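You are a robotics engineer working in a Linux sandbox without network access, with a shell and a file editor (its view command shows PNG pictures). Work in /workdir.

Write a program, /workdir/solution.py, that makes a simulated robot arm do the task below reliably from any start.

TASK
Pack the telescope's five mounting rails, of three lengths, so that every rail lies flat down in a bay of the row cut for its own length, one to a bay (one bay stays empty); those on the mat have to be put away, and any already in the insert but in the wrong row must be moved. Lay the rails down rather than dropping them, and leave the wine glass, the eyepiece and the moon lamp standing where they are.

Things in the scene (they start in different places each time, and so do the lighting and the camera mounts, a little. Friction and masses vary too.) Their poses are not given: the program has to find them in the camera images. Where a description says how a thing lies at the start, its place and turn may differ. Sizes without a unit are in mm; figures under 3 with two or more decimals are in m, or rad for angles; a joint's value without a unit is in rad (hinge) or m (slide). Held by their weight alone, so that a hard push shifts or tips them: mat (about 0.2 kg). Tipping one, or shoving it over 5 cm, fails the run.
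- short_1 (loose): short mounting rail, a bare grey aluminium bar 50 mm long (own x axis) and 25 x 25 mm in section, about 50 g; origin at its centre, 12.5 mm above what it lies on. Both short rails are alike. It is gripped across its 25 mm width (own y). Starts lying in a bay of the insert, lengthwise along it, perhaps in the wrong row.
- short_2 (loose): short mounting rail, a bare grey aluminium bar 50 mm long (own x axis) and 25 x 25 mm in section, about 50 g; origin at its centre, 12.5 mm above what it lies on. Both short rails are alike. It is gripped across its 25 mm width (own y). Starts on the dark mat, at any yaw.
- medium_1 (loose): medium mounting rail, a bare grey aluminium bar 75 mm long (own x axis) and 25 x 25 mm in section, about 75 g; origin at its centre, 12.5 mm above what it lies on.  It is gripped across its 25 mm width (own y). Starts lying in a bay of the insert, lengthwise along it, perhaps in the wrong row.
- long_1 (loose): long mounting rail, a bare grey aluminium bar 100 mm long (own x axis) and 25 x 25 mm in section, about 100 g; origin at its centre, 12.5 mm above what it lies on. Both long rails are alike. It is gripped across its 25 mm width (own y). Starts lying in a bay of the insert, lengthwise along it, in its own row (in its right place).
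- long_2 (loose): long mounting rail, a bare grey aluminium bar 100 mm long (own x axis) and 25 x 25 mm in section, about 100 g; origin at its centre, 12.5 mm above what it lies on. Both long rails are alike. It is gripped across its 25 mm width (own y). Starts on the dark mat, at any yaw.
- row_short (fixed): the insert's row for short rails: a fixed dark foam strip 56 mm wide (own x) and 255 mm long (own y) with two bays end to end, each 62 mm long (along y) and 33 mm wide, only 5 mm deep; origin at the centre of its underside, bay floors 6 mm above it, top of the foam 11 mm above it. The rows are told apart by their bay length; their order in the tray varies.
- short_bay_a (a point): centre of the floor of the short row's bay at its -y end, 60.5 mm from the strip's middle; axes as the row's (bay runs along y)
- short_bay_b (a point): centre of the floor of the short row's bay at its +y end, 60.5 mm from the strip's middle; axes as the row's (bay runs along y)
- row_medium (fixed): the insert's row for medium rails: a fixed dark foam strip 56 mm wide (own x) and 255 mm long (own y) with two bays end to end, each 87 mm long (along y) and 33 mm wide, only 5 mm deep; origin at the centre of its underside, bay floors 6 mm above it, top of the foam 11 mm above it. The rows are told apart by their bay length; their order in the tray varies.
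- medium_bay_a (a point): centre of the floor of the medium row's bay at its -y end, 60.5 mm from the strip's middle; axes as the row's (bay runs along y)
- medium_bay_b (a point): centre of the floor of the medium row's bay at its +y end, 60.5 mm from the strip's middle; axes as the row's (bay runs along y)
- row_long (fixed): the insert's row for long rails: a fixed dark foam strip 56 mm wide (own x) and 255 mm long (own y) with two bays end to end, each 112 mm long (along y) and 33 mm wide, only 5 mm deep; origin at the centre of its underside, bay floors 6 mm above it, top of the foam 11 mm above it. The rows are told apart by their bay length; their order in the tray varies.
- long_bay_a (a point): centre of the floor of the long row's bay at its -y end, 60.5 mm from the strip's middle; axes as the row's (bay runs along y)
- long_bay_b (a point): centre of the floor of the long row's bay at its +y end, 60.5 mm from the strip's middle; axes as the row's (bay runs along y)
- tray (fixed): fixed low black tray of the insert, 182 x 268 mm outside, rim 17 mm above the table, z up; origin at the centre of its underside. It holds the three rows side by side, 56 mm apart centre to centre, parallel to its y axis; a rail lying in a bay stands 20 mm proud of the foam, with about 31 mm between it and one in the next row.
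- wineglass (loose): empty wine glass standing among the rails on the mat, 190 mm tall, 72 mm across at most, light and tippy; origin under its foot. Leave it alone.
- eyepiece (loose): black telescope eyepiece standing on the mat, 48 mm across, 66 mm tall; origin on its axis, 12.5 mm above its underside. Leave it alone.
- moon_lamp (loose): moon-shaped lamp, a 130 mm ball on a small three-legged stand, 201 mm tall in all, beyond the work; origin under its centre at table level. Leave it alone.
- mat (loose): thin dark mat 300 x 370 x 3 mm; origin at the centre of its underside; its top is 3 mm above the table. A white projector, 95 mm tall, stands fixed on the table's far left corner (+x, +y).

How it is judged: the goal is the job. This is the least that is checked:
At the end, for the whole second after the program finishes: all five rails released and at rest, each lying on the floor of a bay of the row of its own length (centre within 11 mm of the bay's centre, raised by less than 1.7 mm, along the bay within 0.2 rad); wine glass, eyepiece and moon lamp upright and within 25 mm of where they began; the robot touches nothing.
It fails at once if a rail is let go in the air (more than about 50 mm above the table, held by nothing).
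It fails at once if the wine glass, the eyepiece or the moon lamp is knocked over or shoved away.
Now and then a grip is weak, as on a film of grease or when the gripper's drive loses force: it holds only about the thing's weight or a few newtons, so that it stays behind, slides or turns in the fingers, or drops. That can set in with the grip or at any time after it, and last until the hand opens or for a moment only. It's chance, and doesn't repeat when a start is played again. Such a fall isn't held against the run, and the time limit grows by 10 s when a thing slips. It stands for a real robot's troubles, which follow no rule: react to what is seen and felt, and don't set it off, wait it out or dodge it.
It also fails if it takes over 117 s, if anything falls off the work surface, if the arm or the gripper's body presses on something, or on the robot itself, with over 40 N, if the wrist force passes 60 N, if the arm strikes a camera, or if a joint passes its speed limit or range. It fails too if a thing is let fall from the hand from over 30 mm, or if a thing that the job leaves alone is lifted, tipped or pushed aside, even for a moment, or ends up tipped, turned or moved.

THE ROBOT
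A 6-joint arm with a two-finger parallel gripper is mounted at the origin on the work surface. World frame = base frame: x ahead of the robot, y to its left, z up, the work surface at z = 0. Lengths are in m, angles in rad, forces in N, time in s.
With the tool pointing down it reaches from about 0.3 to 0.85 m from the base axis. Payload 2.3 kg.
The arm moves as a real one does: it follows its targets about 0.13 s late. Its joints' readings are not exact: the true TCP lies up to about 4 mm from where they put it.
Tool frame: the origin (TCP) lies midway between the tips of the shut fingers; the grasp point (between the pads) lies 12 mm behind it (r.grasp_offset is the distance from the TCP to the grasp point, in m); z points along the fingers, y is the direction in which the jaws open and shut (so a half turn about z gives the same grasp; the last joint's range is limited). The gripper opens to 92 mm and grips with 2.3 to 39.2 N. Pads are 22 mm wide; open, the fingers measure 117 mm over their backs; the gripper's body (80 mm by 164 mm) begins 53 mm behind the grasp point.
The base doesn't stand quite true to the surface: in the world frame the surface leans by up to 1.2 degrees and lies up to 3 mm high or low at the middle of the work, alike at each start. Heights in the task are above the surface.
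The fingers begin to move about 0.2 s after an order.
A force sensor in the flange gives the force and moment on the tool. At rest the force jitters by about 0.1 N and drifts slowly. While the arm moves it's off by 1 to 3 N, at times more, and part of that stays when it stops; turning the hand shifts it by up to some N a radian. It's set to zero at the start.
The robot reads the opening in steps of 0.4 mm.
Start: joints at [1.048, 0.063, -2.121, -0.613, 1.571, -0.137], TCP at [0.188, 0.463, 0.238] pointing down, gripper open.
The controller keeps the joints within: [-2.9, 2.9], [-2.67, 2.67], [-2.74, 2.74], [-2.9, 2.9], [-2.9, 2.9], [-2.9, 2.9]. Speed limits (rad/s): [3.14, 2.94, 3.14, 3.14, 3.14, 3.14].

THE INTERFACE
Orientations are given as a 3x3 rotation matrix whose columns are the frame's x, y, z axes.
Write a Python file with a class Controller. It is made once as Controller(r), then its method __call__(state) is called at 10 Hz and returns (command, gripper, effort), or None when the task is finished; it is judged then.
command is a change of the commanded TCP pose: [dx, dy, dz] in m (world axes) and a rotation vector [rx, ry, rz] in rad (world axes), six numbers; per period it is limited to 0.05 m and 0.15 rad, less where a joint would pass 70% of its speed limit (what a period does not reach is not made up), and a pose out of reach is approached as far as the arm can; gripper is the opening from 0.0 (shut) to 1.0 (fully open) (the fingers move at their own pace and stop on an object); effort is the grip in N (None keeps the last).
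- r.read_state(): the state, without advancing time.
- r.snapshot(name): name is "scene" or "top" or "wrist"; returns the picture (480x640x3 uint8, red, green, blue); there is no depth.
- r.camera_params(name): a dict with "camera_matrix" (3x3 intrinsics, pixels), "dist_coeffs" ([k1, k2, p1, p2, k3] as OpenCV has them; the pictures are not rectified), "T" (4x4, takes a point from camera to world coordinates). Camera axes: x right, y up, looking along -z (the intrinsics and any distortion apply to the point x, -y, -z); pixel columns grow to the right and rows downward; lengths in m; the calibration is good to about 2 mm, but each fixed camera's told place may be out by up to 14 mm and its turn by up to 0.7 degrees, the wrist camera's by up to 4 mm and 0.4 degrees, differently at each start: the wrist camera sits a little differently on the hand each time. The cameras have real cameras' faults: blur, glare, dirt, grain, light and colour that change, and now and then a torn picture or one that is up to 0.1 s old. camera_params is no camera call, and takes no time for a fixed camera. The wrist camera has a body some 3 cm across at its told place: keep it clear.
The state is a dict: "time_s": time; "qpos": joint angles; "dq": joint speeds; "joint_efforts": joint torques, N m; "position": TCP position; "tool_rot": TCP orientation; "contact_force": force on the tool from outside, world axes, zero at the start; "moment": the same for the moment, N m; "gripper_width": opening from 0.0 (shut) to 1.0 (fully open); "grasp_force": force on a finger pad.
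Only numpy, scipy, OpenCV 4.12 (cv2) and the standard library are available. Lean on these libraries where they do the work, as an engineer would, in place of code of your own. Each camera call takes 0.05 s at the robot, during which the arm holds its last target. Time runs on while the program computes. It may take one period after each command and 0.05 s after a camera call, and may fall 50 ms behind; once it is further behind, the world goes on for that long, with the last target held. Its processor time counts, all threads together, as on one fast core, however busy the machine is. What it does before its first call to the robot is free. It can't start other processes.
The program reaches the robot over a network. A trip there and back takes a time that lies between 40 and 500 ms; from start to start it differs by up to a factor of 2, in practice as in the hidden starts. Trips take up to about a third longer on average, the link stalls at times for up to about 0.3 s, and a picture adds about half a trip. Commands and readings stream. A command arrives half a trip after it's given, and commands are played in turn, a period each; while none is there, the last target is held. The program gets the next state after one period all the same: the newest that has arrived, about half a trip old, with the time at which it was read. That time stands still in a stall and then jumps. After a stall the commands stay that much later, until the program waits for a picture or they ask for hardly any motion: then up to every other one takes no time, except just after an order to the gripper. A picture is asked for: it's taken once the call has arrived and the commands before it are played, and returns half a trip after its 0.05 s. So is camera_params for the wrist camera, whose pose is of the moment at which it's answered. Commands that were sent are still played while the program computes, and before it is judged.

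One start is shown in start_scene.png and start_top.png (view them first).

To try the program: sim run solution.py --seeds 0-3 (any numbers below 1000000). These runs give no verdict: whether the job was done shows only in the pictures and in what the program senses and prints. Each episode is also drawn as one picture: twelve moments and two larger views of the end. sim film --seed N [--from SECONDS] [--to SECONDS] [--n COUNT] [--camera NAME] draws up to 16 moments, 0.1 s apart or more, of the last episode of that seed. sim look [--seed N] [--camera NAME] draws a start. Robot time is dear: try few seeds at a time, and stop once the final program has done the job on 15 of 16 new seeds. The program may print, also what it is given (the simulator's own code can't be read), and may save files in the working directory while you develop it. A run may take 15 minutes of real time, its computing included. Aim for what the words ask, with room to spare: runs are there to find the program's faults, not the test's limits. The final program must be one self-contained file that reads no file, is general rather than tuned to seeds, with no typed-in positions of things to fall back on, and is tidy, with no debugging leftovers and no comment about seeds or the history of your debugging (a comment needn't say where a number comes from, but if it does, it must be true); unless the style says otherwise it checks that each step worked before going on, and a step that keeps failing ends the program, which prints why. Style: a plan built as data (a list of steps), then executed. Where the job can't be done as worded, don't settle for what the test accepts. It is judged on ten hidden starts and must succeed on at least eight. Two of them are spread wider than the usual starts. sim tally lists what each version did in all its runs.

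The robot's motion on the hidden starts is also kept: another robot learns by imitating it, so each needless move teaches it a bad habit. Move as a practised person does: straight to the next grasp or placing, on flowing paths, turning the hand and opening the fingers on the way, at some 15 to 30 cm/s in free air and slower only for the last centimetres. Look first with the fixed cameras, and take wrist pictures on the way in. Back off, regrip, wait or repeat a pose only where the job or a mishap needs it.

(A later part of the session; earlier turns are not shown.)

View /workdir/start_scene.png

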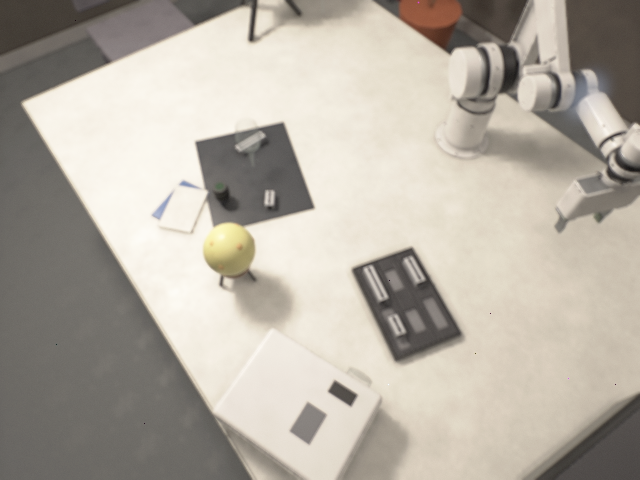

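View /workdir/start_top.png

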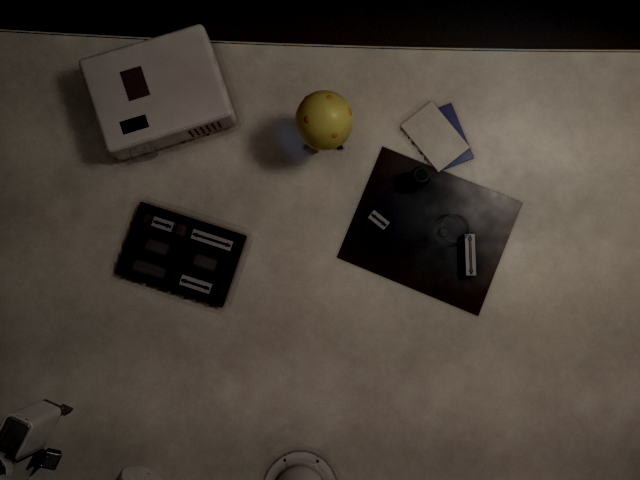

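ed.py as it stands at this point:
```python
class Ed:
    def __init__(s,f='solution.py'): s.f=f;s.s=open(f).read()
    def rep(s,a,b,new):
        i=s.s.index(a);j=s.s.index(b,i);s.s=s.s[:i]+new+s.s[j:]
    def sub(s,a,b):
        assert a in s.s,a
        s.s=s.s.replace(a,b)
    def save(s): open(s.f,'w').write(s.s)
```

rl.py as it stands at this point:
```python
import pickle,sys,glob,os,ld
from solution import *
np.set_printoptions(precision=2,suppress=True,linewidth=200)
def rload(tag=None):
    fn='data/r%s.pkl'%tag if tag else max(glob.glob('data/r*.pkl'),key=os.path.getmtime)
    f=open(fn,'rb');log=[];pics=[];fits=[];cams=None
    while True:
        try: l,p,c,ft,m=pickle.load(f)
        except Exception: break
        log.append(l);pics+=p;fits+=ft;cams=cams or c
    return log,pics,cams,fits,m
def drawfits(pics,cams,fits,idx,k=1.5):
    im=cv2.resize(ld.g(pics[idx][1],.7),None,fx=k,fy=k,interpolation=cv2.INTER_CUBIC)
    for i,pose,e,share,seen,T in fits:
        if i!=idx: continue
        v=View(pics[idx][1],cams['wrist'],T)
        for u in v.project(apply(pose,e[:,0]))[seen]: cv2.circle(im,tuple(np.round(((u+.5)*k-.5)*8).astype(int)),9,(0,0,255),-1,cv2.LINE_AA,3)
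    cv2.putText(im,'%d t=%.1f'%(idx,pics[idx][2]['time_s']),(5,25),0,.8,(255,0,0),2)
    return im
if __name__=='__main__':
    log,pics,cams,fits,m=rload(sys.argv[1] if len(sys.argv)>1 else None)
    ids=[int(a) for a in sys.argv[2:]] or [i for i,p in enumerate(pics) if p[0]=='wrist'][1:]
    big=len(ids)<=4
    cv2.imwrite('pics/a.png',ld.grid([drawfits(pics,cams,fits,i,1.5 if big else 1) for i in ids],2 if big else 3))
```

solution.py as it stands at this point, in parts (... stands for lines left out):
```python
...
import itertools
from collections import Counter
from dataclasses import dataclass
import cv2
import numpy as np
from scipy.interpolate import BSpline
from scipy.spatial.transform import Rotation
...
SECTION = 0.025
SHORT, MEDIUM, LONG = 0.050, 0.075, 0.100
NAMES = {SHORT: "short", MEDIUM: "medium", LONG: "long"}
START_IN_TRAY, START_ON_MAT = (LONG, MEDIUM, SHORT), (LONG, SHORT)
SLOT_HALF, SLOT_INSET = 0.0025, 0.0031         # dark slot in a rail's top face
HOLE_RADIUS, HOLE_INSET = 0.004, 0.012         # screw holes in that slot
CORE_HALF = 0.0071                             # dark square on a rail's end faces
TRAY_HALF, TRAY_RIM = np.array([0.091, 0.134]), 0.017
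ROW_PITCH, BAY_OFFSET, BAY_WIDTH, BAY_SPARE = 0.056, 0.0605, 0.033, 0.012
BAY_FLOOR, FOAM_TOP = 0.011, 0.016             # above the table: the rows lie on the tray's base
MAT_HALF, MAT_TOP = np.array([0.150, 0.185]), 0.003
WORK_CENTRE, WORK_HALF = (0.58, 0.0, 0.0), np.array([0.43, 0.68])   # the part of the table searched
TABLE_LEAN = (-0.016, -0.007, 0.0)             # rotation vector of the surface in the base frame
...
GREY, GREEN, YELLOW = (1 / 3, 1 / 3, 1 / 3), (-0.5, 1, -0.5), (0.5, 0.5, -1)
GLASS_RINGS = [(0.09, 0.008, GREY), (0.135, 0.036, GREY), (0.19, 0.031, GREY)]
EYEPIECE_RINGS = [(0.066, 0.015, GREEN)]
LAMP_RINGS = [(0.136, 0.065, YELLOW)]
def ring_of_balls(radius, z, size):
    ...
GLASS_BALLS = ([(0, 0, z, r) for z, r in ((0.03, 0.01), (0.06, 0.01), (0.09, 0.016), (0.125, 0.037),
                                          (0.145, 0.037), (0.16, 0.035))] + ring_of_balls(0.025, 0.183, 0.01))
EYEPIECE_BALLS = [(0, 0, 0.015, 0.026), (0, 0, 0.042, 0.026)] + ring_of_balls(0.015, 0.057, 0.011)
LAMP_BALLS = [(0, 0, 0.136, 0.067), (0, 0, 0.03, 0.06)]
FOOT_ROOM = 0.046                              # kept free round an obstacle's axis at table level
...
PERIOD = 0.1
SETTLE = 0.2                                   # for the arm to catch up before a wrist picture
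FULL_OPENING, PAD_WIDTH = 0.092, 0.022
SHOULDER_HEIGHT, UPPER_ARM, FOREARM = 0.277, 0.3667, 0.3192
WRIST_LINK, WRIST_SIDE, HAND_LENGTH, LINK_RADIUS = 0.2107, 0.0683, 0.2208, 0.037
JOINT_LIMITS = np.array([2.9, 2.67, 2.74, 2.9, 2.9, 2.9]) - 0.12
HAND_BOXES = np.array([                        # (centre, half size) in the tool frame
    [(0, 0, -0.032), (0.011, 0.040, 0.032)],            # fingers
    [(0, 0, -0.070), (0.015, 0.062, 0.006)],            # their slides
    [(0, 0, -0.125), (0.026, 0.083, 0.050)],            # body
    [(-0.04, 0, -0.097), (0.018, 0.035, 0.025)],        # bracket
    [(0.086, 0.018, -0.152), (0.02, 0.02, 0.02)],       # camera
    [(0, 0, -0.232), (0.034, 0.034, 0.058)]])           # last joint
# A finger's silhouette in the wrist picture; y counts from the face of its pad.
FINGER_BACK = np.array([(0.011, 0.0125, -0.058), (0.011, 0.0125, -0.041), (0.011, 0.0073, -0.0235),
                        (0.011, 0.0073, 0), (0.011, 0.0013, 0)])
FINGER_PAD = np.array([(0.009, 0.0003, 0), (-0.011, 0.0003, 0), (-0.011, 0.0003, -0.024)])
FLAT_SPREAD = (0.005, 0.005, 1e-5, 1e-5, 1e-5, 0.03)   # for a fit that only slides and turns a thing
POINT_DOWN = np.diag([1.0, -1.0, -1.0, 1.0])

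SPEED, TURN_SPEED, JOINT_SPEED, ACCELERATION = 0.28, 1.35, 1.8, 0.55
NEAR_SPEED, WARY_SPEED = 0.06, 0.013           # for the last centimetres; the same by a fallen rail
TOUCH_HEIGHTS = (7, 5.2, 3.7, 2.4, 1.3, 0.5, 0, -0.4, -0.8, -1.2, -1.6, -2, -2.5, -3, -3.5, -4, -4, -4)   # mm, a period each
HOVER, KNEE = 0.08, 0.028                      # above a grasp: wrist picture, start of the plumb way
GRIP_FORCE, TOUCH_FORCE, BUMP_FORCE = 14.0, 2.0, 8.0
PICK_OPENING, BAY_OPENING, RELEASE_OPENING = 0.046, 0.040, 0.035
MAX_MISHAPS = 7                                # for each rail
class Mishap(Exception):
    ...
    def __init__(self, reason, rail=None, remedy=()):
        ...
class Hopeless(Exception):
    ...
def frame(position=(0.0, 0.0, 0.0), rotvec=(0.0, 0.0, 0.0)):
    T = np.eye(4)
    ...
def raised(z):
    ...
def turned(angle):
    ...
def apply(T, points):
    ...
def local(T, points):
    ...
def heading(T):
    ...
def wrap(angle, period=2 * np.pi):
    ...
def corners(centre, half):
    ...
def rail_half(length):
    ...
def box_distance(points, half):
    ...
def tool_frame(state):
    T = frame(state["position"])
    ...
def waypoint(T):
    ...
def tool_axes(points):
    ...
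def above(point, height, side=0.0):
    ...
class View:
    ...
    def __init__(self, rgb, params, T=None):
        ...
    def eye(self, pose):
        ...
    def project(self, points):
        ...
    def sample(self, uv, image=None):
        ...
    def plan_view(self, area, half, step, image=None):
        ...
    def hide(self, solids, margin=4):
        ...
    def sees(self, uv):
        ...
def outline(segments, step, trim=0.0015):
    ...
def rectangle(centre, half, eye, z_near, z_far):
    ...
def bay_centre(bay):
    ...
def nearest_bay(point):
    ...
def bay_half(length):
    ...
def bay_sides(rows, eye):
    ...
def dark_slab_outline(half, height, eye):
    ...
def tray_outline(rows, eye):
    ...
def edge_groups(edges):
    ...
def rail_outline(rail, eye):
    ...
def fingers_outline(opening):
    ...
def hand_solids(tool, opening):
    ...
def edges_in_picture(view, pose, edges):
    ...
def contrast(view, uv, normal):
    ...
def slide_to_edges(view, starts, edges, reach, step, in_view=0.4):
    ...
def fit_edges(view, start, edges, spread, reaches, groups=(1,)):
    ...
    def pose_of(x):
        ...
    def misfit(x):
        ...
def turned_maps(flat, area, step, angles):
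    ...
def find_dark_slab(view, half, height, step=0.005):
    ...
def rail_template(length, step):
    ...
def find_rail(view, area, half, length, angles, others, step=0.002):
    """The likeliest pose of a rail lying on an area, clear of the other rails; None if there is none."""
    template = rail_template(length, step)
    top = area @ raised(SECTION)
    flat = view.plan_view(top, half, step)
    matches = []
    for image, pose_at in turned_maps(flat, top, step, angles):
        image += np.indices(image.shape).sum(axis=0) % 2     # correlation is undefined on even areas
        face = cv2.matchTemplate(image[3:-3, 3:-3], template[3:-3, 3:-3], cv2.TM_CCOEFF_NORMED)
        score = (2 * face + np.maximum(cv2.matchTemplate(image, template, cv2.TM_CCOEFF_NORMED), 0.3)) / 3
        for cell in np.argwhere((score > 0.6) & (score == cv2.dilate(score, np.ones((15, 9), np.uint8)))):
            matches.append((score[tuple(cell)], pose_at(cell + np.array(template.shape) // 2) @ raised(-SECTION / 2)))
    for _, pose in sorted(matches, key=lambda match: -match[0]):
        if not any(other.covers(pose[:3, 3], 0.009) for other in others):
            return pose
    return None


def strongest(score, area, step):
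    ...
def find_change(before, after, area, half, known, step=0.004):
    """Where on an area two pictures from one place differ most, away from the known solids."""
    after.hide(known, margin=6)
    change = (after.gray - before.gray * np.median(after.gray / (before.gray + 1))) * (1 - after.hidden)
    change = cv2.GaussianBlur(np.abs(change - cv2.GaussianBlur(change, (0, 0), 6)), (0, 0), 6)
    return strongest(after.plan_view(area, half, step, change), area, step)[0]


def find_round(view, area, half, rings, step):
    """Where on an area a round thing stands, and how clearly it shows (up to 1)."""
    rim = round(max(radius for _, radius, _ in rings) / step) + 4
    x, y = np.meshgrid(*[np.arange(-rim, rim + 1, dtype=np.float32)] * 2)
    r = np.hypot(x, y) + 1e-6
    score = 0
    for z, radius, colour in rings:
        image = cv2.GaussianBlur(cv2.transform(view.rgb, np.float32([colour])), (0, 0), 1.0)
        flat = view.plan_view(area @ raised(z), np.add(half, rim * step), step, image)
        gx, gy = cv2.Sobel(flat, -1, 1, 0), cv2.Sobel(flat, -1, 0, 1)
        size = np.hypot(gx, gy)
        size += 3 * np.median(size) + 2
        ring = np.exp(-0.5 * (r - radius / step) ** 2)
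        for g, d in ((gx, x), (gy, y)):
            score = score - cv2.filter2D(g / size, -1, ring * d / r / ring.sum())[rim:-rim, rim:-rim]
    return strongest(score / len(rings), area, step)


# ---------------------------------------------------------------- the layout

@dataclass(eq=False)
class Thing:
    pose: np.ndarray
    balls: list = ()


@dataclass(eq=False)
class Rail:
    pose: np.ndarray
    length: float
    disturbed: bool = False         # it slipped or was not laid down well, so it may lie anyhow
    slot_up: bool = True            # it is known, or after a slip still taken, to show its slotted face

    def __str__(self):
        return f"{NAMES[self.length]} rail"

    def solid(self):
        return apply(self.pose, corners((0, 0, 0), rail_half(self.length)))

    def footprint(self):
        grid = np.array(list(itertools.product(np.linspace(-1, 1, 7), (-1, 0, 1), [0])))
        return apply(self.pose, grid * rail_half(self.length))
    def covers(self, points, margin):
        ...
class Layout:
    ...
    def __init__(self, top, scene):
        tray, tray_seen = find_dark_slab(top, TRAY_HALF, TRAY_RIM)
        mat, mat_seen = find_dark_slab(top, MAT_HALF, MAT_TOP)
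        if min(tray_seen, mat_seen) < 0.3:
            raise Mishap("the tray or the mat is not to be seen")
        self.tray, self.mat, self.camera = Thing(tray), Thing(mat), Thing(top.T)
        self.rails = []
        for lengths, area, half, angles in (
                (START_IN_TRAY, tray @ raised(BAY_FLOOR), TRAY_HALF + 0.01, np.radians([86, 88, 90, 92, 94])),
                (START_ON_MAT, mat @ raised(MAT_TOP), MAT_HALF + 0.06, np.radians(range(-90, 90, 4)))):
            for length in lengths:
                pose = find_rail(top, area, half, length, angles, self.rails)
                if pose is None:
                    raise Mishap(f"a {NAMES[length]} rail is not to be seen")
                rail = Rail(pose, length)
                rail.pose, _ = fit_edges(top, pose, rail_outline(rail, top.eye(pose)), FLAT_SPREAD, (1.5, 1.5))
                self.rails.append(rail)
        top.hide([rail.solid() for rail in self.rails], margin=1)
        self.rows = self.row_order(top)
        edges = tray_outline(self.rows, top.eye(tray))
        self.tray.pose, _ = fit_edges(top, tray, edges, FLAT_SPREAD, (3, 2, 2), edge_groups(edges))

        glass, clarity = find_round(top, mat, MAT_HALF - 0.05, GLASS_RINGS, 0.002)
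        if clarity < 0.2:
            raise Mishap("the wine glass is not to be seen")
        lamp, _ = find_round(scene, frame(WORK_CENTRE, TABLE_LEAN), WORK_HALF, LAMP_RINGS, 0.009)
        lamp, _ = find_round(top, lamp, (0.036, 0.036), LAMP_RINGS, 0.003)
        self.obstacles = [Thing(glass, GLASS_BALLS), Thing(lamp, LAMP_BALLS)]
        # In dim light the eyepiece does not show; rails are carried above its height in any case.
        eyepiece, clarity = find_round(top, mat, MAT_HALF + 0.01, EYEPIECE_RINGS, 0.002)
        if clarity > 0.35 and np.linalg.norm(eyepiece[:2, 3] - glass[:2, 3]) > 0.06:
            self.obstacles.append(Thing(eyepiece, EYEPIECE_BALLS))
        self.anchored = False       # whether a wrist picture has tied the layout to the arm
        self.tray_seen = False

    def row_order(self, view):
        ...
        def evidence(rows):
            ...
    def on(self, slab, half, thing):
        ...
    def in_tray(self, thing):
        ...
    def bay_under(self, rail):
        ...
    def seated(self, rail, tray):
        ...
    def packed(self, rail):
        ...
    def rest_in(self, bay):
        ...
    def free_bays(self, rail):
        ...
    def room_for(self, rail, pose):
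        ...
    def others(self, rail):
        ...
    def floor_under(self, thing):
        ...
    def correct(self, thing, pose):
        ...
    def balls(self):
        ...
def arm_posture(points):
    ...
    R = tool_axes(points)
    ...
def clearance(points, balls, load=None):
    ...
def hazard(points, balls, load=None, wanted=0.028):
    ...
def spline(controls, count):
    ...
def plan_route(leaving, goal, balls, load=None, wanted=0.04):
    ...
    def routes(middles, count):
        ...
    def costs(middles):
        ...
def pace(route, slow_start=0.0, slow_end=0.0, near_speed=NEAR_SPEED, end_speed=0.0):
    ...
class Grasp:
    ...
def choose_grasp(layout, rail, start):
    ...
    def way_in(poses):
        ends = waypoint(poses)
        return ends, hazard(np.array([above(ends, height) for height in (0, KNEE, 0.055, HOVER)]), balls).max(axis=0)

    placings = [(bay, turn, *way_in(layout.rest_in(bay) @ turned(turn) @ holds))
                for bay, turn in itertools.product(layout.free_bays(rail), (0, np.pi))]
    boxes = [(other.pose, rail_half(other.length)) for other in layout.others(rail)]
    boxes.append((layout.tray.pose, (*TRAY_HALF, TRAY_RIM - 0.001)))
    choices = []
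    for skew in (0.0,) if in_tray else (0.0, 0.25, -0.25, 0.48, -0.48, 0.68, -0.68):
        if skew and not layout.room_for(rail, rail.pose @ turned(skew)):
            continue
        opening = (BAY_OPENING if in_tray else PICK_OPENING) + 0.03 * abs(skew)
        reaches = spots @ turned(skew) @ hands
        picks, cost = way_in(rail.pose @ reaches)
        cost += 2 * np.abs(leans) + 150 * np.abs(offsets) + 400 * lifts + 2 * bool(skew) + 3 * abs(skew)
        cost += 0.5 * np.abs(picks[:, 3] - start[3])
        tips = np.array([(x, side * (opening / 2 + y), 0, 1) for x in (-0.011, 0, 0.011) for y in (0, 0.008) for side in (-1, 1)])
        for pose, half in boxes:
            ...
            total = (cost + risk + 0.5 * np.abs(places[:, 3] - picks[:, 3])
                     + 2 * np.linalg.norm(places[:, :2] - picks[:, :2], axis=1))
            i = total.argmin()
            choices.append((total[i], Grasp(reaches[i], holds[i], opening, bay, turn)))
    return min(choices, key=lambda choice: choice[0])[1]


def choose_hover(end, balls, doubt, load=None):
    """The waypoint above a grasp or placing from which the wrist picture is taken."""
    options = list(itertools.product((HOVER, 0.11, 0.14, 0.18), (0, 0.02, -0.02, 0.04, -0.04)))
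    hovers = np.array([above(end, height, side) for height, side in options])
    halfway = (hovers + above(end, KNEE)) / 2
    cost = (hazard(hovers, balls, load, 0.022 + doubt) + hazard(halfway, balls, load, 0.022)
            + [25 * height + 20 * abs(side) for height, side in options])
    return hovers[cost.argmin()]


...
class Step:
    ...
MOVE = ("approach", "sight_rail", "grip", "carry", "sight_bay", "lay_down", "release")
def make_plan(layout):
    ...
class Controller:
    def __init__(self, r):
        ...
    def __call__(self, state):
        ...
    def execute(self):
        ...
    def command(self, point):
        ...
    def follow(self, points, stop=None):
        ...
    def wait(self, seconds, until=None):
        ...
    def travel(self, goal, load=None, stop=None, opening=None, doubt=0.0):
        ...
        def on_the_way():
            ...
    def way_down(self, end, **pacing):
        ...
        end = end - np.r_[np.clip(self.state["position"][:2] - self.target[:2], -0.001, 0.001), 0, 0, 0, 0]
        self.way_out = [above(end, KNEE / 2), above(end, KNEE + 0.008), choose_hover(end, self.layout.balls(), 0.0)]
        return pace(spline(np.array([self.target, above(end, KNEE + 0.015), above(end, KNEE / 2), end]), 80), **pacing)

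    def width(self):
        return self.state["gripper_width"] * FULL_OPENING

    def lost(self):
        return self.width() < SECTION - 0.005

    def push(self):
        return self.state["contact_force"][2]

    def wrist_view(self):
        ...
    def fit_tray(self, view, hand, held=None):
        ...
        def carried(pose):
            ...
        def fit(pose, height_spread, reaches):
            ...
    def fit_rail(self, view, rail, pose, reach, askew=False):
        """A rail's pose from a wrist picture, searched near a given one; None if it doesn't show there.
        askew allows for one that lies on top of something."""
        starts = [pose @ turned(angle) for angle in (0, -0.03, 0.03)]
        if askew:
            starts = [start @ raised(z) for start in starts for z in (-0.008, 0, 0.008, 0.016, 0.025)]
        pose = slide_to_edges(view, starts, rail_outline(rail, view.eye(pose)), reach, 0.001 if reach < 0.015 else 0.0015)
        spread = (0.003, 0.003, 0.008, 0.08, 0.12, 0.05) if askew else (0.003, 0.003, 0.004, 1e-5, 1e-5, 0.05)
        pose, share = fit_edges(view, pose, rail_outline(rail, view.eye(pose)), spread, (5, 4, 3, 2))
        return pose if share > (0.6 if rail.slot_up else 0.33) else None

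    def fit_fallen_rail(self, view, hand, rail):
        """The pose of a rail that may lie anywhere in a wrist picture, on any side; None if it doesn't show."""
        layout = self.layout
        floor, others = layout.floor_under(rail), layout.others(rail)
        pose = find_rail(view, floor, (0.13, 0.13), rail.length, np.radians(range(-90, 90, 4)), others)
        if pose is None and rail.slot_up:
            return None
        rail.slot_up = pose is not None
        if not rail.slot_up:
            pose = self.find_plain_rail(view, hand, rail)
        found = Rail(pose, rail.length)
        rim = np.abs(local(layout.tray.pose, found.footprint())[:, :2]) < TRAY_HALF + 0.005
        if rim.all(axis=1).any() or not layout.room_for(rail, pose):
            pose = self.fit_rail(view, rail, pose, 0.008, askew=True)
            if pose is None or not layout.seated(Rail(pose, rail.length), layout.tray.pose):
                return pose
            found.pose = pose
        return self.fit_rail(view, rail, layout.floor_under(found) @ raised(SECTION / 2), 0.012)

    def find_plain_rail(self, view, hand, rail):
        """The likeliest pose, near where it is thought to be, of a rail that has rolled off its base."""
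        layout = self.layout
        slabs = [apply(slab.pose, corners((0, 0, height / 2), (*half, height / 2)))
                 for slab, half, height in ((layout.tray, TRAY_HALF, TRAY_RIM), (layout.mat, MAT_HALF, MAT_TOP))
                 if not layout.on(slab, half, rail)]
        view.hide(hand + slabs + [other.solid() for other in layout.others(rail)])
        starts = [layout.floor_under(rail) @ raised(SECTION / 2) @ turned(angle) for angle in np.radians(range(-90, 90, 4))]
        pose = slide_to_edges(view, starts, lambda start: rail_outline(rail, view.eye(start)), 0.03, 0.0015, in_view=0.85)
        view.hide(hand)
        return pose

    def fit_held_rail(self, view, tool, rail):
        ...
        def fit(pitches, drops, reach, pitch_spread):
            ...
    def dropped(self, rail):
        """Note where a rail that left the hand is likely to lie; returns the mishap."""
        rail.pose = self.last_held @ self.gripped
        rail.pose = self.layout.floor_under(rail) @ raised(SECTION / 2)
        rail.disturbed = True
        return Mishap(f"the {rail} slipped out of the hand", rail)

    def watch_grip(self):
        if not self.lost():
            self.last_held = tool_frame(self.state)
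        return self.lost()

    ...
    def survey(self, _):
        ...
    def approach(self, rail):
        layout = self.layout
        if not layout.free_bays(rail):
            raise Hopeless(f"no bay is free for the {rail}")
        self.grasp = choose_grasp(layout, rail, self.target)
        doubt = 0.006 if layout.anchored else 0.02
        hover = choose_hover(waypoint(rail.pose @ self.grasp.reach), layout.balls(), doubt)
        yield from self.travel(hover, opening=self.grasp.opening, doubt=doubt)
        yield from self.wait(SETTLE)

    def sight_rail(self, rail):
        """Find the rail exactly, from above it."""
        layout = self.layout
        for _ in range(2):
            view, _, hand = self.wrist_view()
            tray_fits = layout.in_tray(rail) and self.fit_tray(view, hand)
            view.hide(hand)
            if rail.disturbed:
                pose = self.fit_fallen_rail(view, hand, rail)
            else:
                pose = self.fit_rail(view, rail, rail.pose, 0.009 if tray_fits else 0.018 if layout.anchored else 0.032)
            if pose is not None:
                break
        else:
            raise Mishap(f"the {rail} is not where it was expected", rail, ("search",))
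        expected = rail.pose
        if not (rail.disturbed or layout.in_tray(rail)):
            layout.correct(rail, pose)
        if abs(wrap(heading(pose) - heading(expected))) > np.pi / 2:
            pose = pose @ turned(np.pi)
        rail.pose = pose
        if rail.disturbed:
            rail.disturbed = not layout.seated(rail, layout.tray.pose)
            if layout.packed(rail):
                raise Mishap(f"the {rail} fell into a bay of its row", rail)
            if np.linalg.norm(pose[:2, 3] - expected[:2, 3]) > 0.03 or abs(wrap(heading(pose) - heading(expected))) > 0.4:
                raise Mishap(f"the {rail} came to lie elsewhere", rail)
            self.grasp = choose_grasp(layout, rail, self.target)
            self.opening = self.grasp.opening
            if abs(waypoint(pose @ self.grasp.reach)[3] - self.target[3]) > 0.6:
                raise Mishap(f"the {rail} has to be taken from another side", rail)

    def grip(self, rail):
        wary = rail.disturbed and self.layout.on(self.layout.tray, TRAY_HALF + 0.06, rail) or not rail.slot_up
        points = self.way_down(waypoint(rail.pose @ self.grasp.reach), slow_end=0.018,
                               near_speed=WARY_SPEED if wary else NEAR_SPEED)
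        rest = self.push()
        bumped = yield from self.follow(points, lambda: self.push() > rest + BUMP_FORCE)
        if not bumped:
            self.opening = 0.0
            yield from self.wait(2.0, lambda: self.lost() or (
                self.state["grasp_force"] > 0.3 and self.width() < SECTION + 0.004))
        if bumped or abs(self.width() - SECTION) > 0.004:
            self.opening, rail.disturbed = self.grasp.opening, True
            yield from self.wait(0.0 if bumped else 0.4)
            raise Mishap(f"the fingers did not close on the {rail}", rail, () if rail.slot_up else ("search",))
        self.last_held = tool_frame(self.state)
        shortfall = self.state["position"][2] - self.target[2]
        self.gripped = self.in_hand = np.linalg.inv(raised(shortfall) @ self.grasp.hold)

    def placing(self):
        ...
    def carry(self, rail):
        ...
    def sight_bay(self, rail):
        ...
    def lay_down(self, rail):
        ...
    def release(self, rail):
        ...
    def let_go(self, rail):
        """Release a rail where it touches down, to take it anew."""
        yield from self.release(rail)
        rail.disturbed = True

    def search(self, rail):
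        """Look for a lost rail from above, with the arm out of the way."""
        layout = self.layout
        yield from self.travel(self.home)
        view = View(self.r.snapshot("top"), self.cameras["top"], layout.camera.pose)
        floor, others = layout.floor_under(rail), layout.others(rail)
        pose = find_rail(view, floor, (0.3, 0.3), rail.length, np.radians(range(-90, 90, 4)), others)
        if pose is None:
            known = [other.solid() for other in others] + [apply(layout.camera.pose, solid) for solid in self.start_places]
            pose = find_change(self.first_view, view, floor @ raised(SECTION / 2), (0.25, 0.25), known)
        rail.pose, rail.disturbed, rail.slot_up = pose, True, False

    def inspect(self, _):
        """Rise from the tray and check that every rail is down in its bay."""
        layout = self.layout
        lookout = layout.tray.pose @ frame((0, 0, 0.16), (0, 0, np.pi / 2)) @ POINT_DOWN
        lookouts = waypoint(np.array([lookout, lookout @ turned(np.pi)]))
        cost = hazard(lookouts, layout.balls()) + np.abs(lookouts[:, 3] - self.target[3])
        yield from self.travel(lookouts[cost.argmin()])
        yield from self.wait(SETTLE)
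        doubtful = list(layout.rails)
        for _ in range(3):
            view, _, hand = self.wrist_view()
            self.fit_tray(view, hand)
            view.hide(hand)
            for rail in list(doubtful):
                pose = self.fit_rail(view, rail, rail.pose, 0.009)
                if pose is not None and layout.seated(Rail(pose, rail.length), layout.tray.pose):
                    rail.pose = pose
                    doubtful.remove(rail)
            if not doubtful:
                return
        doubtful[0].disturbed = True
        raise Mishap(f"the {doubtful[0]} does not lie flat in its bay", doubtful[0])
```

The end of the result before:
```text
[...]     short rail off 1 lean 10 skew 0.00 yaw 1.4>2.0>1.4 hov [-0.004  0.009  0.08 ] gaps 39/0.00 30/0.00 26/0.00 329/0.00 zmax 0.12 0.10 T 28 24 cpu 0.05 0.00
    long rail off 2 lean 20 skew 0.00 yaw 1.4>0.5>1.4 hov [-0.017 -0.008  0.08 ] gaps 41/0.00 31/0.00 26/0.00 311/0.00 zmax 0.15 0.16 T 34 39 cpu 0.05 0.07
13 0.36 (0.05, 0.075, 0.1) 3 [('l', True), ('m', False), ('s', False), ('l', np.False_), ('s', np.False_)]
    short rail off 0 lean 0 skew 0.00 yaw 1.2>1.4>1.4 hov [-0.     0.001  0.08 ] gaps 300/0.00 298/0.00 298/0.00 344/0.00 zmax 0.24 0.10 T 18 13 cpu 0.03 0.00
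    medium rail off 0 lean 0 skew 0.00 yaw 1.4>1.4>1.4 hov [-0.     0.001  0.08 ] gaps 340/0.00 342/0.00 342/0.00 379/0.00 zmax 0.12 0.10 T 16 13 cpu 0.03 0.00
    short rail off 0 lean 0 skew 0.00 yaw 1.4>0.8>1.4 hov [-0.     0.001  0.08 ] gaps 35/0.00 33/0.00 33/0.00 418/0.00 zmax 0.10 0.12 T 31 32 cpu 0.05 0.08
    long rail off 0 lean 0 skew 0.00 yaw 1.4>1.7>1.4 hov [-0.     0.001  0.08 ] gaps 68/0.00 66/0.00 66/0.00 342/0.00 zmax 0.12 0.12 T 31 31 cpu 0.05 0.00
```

```bash
cd /workdir && python3 - <<'E'
from ed import Ed
e=Ed()
e.sub('''        spread = (0.003, 0.003, 0.008, 0.08, 0.12, 0.05) if askew else (0.003, 0.003, 0.004, 1e-5, 1e-5, 0.05)
''','''        height_spread = 0.004 if rail.slot_up else 0.0003       # a plain face tells little of its height
        spread = (0.003, 0.003, 0.008, 0.08, 0.12, 0.05) if askew else (0.003, 0.003, height_spread, 1e-5, 1e-5, 0.05)
''')
e.save()
E
mk(){ (cat solution.py devtail.py; echo "FAULTS=$1"; cat faults.py) > dev.py; }; mk "('rolltray','edge','roll')"; sim run dev.py --seeds 17
```

```text
seed 17: ran (49.4 s, 2.24 s of it while the program computed)
  peaks (forces smoothed over 0.04 s; joint_speed as a share of its limit): {'wrist_N': 9.27, 'joint_speed': 0.56}
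  printed:
      0.1 survey  [0.73, 0.99, 1.0, 1.0, 0.96, 1.0, 1.0, 1.0, 0.95] (0.075, 0.1, 0.05)3[ 1.  25.3  1.  81.7]
    tag 17394
      0.6 approach medium rail [] skew 0.00 off 0 lean 0 bay (0, 1) gap 211
      4.3 sight_rail medium rail [0.92, 0.96, 0.91, 0.96]  tray [522.9 228.3  -4.5] -0.081 [1.]  rail [527.4 290.8  18.3]
      4.7 grip medium rail [] inhand [ 0.  -0.   1.1] [0. 0. 0.] w 25.1
       FAULT rolltray medium rail
    12.5 s, carry: the medium rail slipped out of the hand
     12.5 approach medium rail [] skew 0.00 off 0 lean 0 bay (0, 1) gap 240
     12.9 sight_rail medium rail [0.78, 0.8, 0.86]  tray [523.8 229.   -4.5] -0.077 []  rail [467.9 290.5  23.3]
    13.4 s, sight_rail: the medium rail came to lie elsewhere
     13.4 approach medium rail [] skew 0.00 off 0 lean 0 bay (0, 1) gap 238
     14.6 sight_rail medium rail [0.91, 0.92, 0.96]  tray [522.6 228.2  -4.5] -0.079 []  rail [467.  291.4  23.2]
     15.1 grip medium rail [] inhand [ 0.  -0.   0.4] [0. 0. 0.] w 25.1
     19.7 sight_bay medium rail [0.83, 0.84, 0.84] inhand [0.1 0.4 3.3] [-0.  -0.   0.1] w 24.7 tray [522.4 228.7  -4.5] -0.081 [] [ 0.1 -0.4 -2.9]
     20.2 lay_down medium rail [] h 1.5 cmd -1.2
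     22.5 approach short rail [] skew 0.00 off 0 lean 0 bay (2, -1) gap 194
     24.2 sight_rail short rail [0.76, 0.97, 0.96, 0.77, 0.96]  tray [523.4 227.4  -4. ] -0.079 [0.9 0.4]  rail [462.7 172.1  19.9]
     24.7 grip short rail [] inhand [ 0.  -0.   0.6] [0. 0. 0.] w 25.1
       FAULT edge short rail
    31.2 s, carry: the short rail slipped out of the hand
     31.2 approach short rail [] skew 0.00 off -10 lean -40 bay (2, 1) gap 275
     32.6 sight_rail short rail [0.94, 0.95, 0.97, 0.94, 0.83]  tray [522.5 228.4  -4.4] -0.077 [-1.1  0.1]  rail [477.1 124.7  14. ]
    33.1 s, sight_rail: the short rail came to lie elsewhere
     33.1 approach short rail [] skew 0.00 off 0 lean 0 bay (2, -1) gap 136
     35.4 sight_rail short rail [0.8, 0.96, 0.83, 0.0, 0.88, 0.96, 0.85, 0.0]  tray [522.2 228.7  -3.4] -0.078 [0.8]  rail [476.8 125.1  15. ]
    36.4 s, sight_rail: the short rail is not where it was expected
     36.4 search short rail [] 
     38.8 approach short rail [] skew 0.00 off 0 lean 0 bay (2, 1) gap 118
     42.8 sight_rail short rail [0.26]  tray [522.2 228.7  -3.4] -0.078   rail [798.5 340.5  20.2]
    43.9 s, sight_rail: the short rail is not where it was expected
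     43.9 search short rail [] 
     46.9 approach short rail [] skew 0.00 off 0 lean 0 bay (2, 1) gap 190
    Giving up at approach: there is no free way
    cpu [('approach', 0.42), ('search', 0.15), ('approach', 0.3), ('approach', 0.35)]
seed 17 drawn, picture: /workdir/pics/film_33_17.png
1 run
```

```bash
cd /workdir && python3 rl.py 17394 4 5 7 8 9 10 11 12 14
```

View /workdir/pics/a.png

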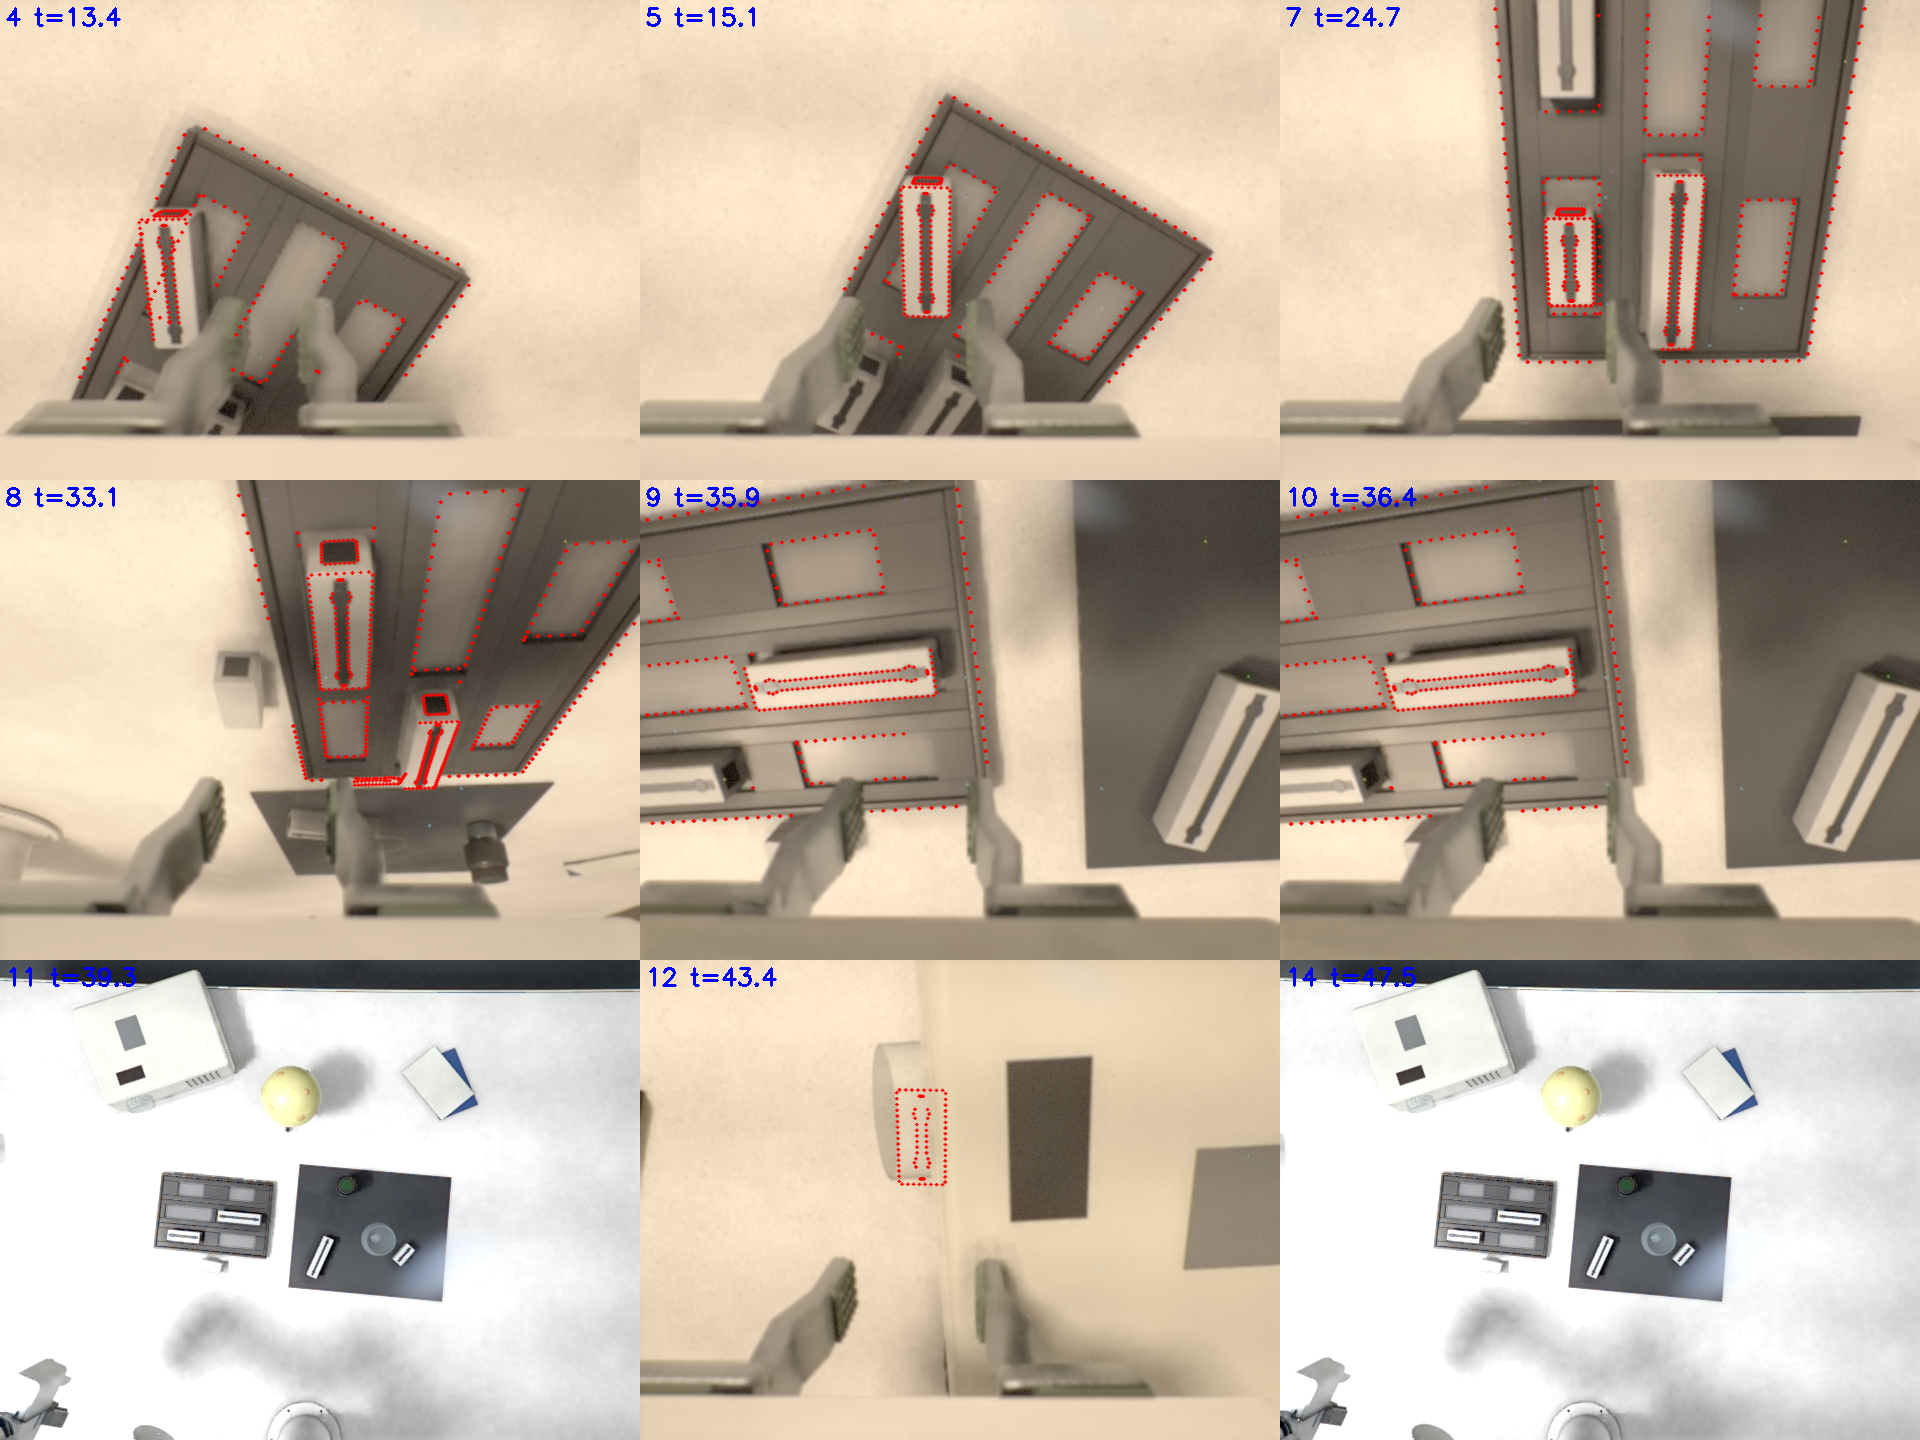

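```bash
cd /workdir && cat > t13.py <<'E'
from rl import *
import solution
log,pics,cams,fits,m=rload('17394')
a=View(pics[1][1],cams['top']);L=Layout(a,View(pics[2][1],cams['scene']))
known=[r.solid() for r in L.rails]+[Rail(L.rest_in((0,1)),MEDIUM).solid()]
def fc(before, after, area, half, known, step=0.004):
    after.hide(known, margin=6)
    change = (after.gray - before.gray * np.median(after.gray / (before.gray + 1))) * (1 - after.hidden)
    change = cv2.GaussianBlur(np.abs(change - cv2.GaussianBlur(change, (0, 0), 6)), (0, 0), 6)
    v=after.plan_view(area, half, step, change)
    return strongest(v, area, step),np.median(v),np.median(after.gray),v
o=[]
for i in (11,14):
    b=View(pics[i][1],cams['top'])
    (p,s),med,g,v=fc(a,b,L.tray.pose@raised(.0125),(.25,.25),known);print(local(L.tray.pose,p[:3,3]),s,med,g);o.append(v)
    (p,s),med,g,v=fc(a,b,L.tray.pose@raised(.0125),(.25,.25),known+[apply(p,corners((0,0,0),(.035,.04,.012)))]);print(local(L.tray.pose,p[:3,3]),s,med,g)
E
python3 t13.py; for f in data/r*.pkl; do python3 - $f <<'E'
import sys
from rl import *
try:
    log,pics,cams,fits,m=rload(sys.argv[1][6:-4]);print(sys.argv[1],sum(p[0]=='top' for p in pics),np.median(pics[1][1]),np.std(pics[1][1][300:340,520:560].mean(2)-cv2.blur(pics[1][1].mean(2),(5,5))[300:340,520:560]))
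except Exception as e: print(e)
E
done
```

```text
[-0.11 -0.02  0.01] 39.26460266113281 0.4652868 232.83893
[-0.24  0.06  0.01] 5.398529529571533 0.39619058 232.83893
[-0.11 -0.02  0.01] 39.51002502441406 0.37786734 234.78246
[-0.18 -0.03  0.01] 3.708066463470459 0.33115843 234.78246
data/r16521.pkl 1 229.0 1.3597939089215386e-13
data/r16606.pkl 1 187.0 0.8892005673012654
data/r16715.pkl 1 212.0 1.3462272498593533
data/r16858.pkl 1 255.0 8.504451329075328
data/r17063.pkl 1 222.0 1.6899586759411793
data/r17093.pkl 1 255.0 3.644606352745586e-14
data/r17146.pkl 1 228.0 0.4846519458447598
data/r17171.pkl 1 255.0 4.4916193443438907e-14
data/r17245.pkl 1 196.0 1.619791141350397
data/r17289.pkl 1 58.0 0.8929499920286037
data/r17300.pkl 1 193.0 1.724128103000346
data/r17330.pkl 1 163.0 3.8102237665315246
data/r17394.pkl 3 235.0 1.3779011478815657
data/r17455.pkl 1 146.0 3.2570326749183973
```

```bash
cd /workdir && python3 - <<'E'
from ed import Ed
e=Ed()
e.sub('''        if not any(other.covers(pose[:3, 3], 0.009) for other in others):''',
'''        if view.sees(view.project(pose[:3, 3])) and not any(other.covers(pose[:3, 3], 0.009) for other in others):''')
e.sub('''differ most, away from the known solids."""''','''differ most, away from the known solids;
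    None if they hardly differ."""''')
e.sub('''    return strongest(after.plan_view(area, half, step, change), area, step)[0]
''','''    spot, size = strongest(after.plan_view(area, half, step, change), area, step)
    return spot if size > 0.04 * np.median(after.gray) else None
''')
e.rep("    disturbed: bool = False ","    def __str__",'''    disturbed: bool = False         # it slipped or was not laid down well, so it may lie anyhow
    lost: bool = False              # its pose is only a guess
    slot_up: bool = True            # taken to show its slotted face

''')
e.sub('''    def solid(self):''','''    def disturb(self):
        self.disturbed = self.lost = True

    def solid(self):''')
e.sub("        for pose, half in boxes:","        for pose, half in [] if rail.lost else boxes:")
e.sub('''def choose_hover(end, balls, doubt, load=None):''','''def choose_hover(end, balls, doubt, load=None, lowest=HOVER):''')
e.sub("itertools.product((HOVER, 0.11, 0.14, 0.18), (0,","itertools.product(lowest + np.array([0, 0.03, 0.06, 0.1]), (0,")
e.sub("layout.balls(), doubt)\n        yield from self.travel(hover, opening","layout.balls(), doubt, lowest=HOVER + 0.04 * rail.lost)\n        yield from self.travel(hover, opening")
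e.rep("    def fit_fallen_rail","    def find_plain_rail",'''    def fit_fallen_rail(self, view, hand, rail):
        """The pose of a rail that may lie anywhere in a wrist picture; None if it doesn't show."""
        layout = self.layout

        def refine(pose):
            found = Rail(pose, rail.length)
            over_tray = np.abs(local(layout.tray.pose, found.footprint())[:, :2]) < TRAY_HALF + 0.005
            if over_tray.all(axis=1).any() or not layout.room_for(rail, pose):
                found.pose = self.fit_rail(view, rail, pose, 0.008, askew=True)
                if found.pose is None or not layout.seated(found, layout.tray.pose):
                    return found.pose
            return self.fit_rail(view, rail, layout.floor_under(found) @ raised(SECTION / 2), 0.012)

        may_have_rolled, rail.slot_up = not rail.slot_up, True
        pose = find_rail(view, layout.floor_under(rail), (0.13, 0.13), rail.length, ALL_ANGLES, layout.others(rail))
        pose = None if pose is None else refine(pose)
        if pose is None and may_have_rolled:
            rail.slot_up = False
            pose = refine(self.find_plain_rail(view, hand, rail))
        return pose

''')
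e.sub("for angle in np.radians(range(-90, 90, 4))]","for angle in ALL_ANGLES]")
e.sub("MAT_HALF + 0.06, np.radians(range(-90, 90, 4)))","MAT_HALF + 0.06, ALL_ANGLES)")
e.sub("POINT_DOWN = np.diag","ALL_ANGLES = np.radians(range(-90, 90, 4))     # at which a rail is looked for\nPOINT_DOWN = np.diag")
e.sub('''        rail.disturbed = True
        return Mishap''','''        rail.disturb()
        return Mishap''')
e.sub('''            self.opening, rail.disturbed = self.grasp.opening, True
''','''            self.opening = self.grasp.opening
            rail.disturb()
''')
e.sub('''        yield from self.release(rail)
        rail.disturbed = True''','''        yield from self.release(rail)
        rail.disturb()''')
e.sub("doubtful[0].disturbed = True","doubtful[0].disturb()")
e.sub('''        rail.pose = pose
        if rail.disturbed:''','''        rail.pose, rail.lost = pose, False
        if rail.disturbed:''')
e.rep("        floor, others = layout.floor_under(rail), layout.others(rail)\n        pose = find_rail(view, floor, (0.3","    def inspect",'''        known = [other.solid() for other in layout.others(rail)] + [apply(view.T, solid) for solid in self.start_places]
        spot = find_change(self.first_view, view, layout.floor_under(rail) @ raised(SECTION / 2), (0.25, 0.25), known)
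        if spot is not None:
            rail.pose = spot
        rail.slot_up = False
        rail.disturb()

''')
e.sub('''"""Look for a lost rail from above, with the arm out of the way."""''','''"""Look from above, with the arm out of the way, for what has changed; if nothing has,
        the rail lies where one lay at the start, and the guess stands."""''')
e.sub("def lost(self):","def empty(self):")
e.sub("self.lost()","self.empty()")
e.save()
E
grep -n "lost" solution.py
mk(){ (cat solution.py devtail.py; echo "FAULTS=$1"; cat faults.py) > dev.py; }; mk "('edge','rim','roll')"; sim run dev.py --seeds 17
```

```text
480:    lost: bool = False              # its pose is only a guess
487:        self.disturbed = self.lost = True
775:        for pose, half in [] if rail.lost else boxes:
1064:        hover = choose_hover(waypoint(rail.pose @ self.grasp.reach), layout.balls(), doubt, lowest=HOVER + 0.04 * rail.lost)
1088:        rail.pose, rail.lost = pose, False
seed 17: ran (97.87 s, 3.34 s of it while the program computed)
  peaks (forces smoothed over 0.04 s; joint_speed as a share of its limit): {'wrist_N': 24.43, 'joint_speed': 0.49}
  printed:
      0.1 survey  [0.73, 0.99, 1.0, 1.0, 0.96, 1.0, 1.0, 1.0, 0.95] (0.075, 0.1, 0.05)3[ 1.  25.3  1.  81.7]
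    tag 17394
      0.6 approach medium rail [] skew 0.00 off 0 lean 0 bay (0, 1) gap 211
      4.2 sight_rail medium rail [0.9, 0.96, 0.9, 0.96]  tray [522.8 228.4  -4.4] -0.082 [1.]  rail [527.4 290.8  18.4]
      4.7 grip medium rail [] inhand [ 0.  -0.   0.9] [0. 0. 0.] w 25.1
       FAULT edge medium rail
    11.3 s, carry: the medium rail slipped out of the hand
     11.3 approach medium rail [] skew 0.00 off 0 lean 0 bay (0, 1) gap 229
     12.2 sight_rail medium rail [0.89, 0.89, 0.47, 0.89, 0.89, 0.43]  tray [523.4 228.2  -4.4] -0.079 []  rail [438.2 255.8  18. ]
    13.3 s, sight_rail: the medium rail is not where it was expected
     13.3 search medium rail [] 
     15.1 approach medium rail [] skew 0.00 off 0 lean 0 bay (0, 1) gap 232
     17.8 sight_rail medium rail [0.55, 0.54]  tray [523.4 228.2  -4.4] -0.079   rail [406.8 237.5   7.1]
     18.2 grip medium rail [] inhand [ 0.  -0.   6.4] [0. 0. 0.] w 24.7
     23.6 sight_bay medium rail [0.55, 0.85, 0.86] inhand [-2.3 -0.9  6.4] [ 0.  -0.   1.3] w 24.7 tray [522.9 228.6  -4.4] -0.081 [] [-2.3  0.9 -1.6]
     24.0 lay_down medium rail [] h -0.6 cmd -3.5
     26.9 approach short rail [] skew 0.00 off 0 lean 0 bay (2, -1) gap 193
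     28.5 sight_rail short rail [0.81, 0.97, 0.96, 0.77, 1.0]  tray [523.5 227.4  -4.1] -0.080 [ 0.9 -0. ]  rail [462.8 172.2  19.6]
     29.1 grip short rail [] inhand [ 0.  -0.   0.7] [0. 0. 0.] w 25.1
       FAULT rim short rail
    36.1 s, carry: the short rail slipped out of the hand
     36.1 approach short rail [] skew 0.00 off 0 lean 0 bay (2, 1) gap 240
     36.8 sight_rail short rail [0.6, 0.54]  tray [523.5 227.4  -4.1] -0.080   rail [431.  285.6   6.5]
    37.8 s, sight_rail: the short rail is not where it was expected
     37.8 search short rail [] 
     39.7 approach short rail [] skew 0.00 off 0 lean 0 bay (2, 1) gap 233
     42.3 sight_rail short rail [0.51, 0.39]  tray [523.5 227.4  -4.1] -0.080   rail [399.5 266.3   6.6]
     42.9 grip short rail [] inhand [ 0.  -0.  -1.6] [0. 0. 0.] w 25.1
     48.8 sight_bay short rail [0.6, 0.79, 0.4, 0.79] inhand [-4.2  1.2 -6.9] [0.  0.  1.4] w 25.1 tray [522.9 229.8  -4.1] -0.087 [-0.] [-4.2 -1.2  5.3]
     49.3 lay_down short rail [] h 5.3 cmd -0.4
    50.9 s, lay_down: the short rail met something 5 mm above the floor of the bay
     52.3 sight_bay short rail [0.42, 0.73, 0.46, 0.76] inhand [ 1.7 -0.1 -6.9] [ 0.   0.  -0.7] w 25.1 tray [522.1 230.1  -4.2] -0.078 [-0.1] [1.7 0.1 5.3]
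     52.8 lay_down short rail [] h 3.1 cmd -1.2
     55.2 approach long rail [] skew 0.00 off 0 lean 0 bay (1, 1) gap 20
     57.7 sight_rail long rail [0.99]  tray [522.1 230.1  -4.2] -0.078   rail [428.4 -29.4  16.9]
     58.2 grip long rail [] inhand [ 0.  -0.  -1.2] [0. 0. 0.] w 25.1
       FAULT roll long rail
    66.2 s, carry: the long rail slipped out of the hand
     66.2 approach long rail [] skew 0.00 off 0 lean 0 bay (1, 1) gap 262
     67.0 sight_rail long rail [0.67]  tray [522.1 230.1  -4.2] -0.078   rail [355.2 291.8   6.1]
    67.5 s, sight_rail: the long rail came to lie elsewhere
     67.5 approach long rail [] skew 0.00 off 0 lean 0 bay (1, 1) gap 277
     68.7 sight_rail long rail [0.69]  tray [522.1 230.1  -4.2] -0.078   rail [355.1 291.6   7.6]
     69.2 grip long rail [] inhand [ 0.  -0.  -1.1] [0. 0. 0.] w 25.1
     73.3 sight_bay long rail [0.95, 0.82, 0.47, 0.51, 0.81] inhand [ 0.1  0.4 -1.1] [ 0.  -0.  -0.3] w 25.1 tray [522.9 228.8  -4.2] -0.080 [-0.1 -0.1] [ 0.1 -0.4  0.6]
     73.9 lay_down long rail [] h 0.3 cmd -3.0
     76.8 approach short rail [] skew -0.68 off -3 lean -30 bay (2, -1) gap 30
     80.5 sight_rail short rail [1.0]  tray [522.9 228.8  -4.2] -0.080   rail [ 440.4 -228.2   19.2]
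     81.0 grip short rail [] inhand [-5.2  0.   0.2] [-0. -0.  0.] w 26.7
     86.2 sight_bay short rail [0.63, 0.97, 0.68, 0.42, 0.55, 0.96, 0.7] inhand [2.9 0.5 8.4] [-0.  -9.5  0.1] w 24.7 tray [523.4 226.8  -4.7] -0.081 [ 0.  -0.1 -1.7] [-9.   0.8  0.4]
     86.8 lay_down short rail [] h 3.6 cmd -0.8
    88.6 s, lay_down: the short rail met something 4 mm above the floor of the bay
     90.1 sight_bay short rail [0.5, 0.98, 0.88, 0.95, 0.45, 0.55, 0.94, 0.9] inhand [ 2.3  0.3 10.6] [ 0.  -7.5  0. ] w 24.7 tray [525.3 226.9  -4.3] -0.085 [ 2.6 -0.  -0.  -0.8] [-8.7  0.7  0.5]
     90.6 lay_down short rail [] h 0.6 cmd -2.5
     93.8 inspect  [0.96, 0.98, 0.49, 0.4, 1.0, 0.95, 0.96, 0.98, 0.49, 0.39, 1.0, 0.95]  tray [524.  228.   -4.2] -0.079 [ 0.1  0.1  0.   1.2 -1.7] 
          long rail [ 0.4 -2.9 -0. ] 0.0
          medium rail [2.8 2.6 0.1] 1.0
          short rail [ 1.3 -3.7  0.1] -1.2
          long rail [1.9 1.1 1.1] -0.2
          short rail [ 3.7 -1.5 -1.8] -0.3
    All five rails lie in their bays.
    cpu [('approach', 0.42), ('grip', 0.42), ('grip', 0.37), ('approach', 0.16), ('grip', 0.16)]
seed 17 drawn, picture: /workdir/pics/film_34_17.png
1 run
```

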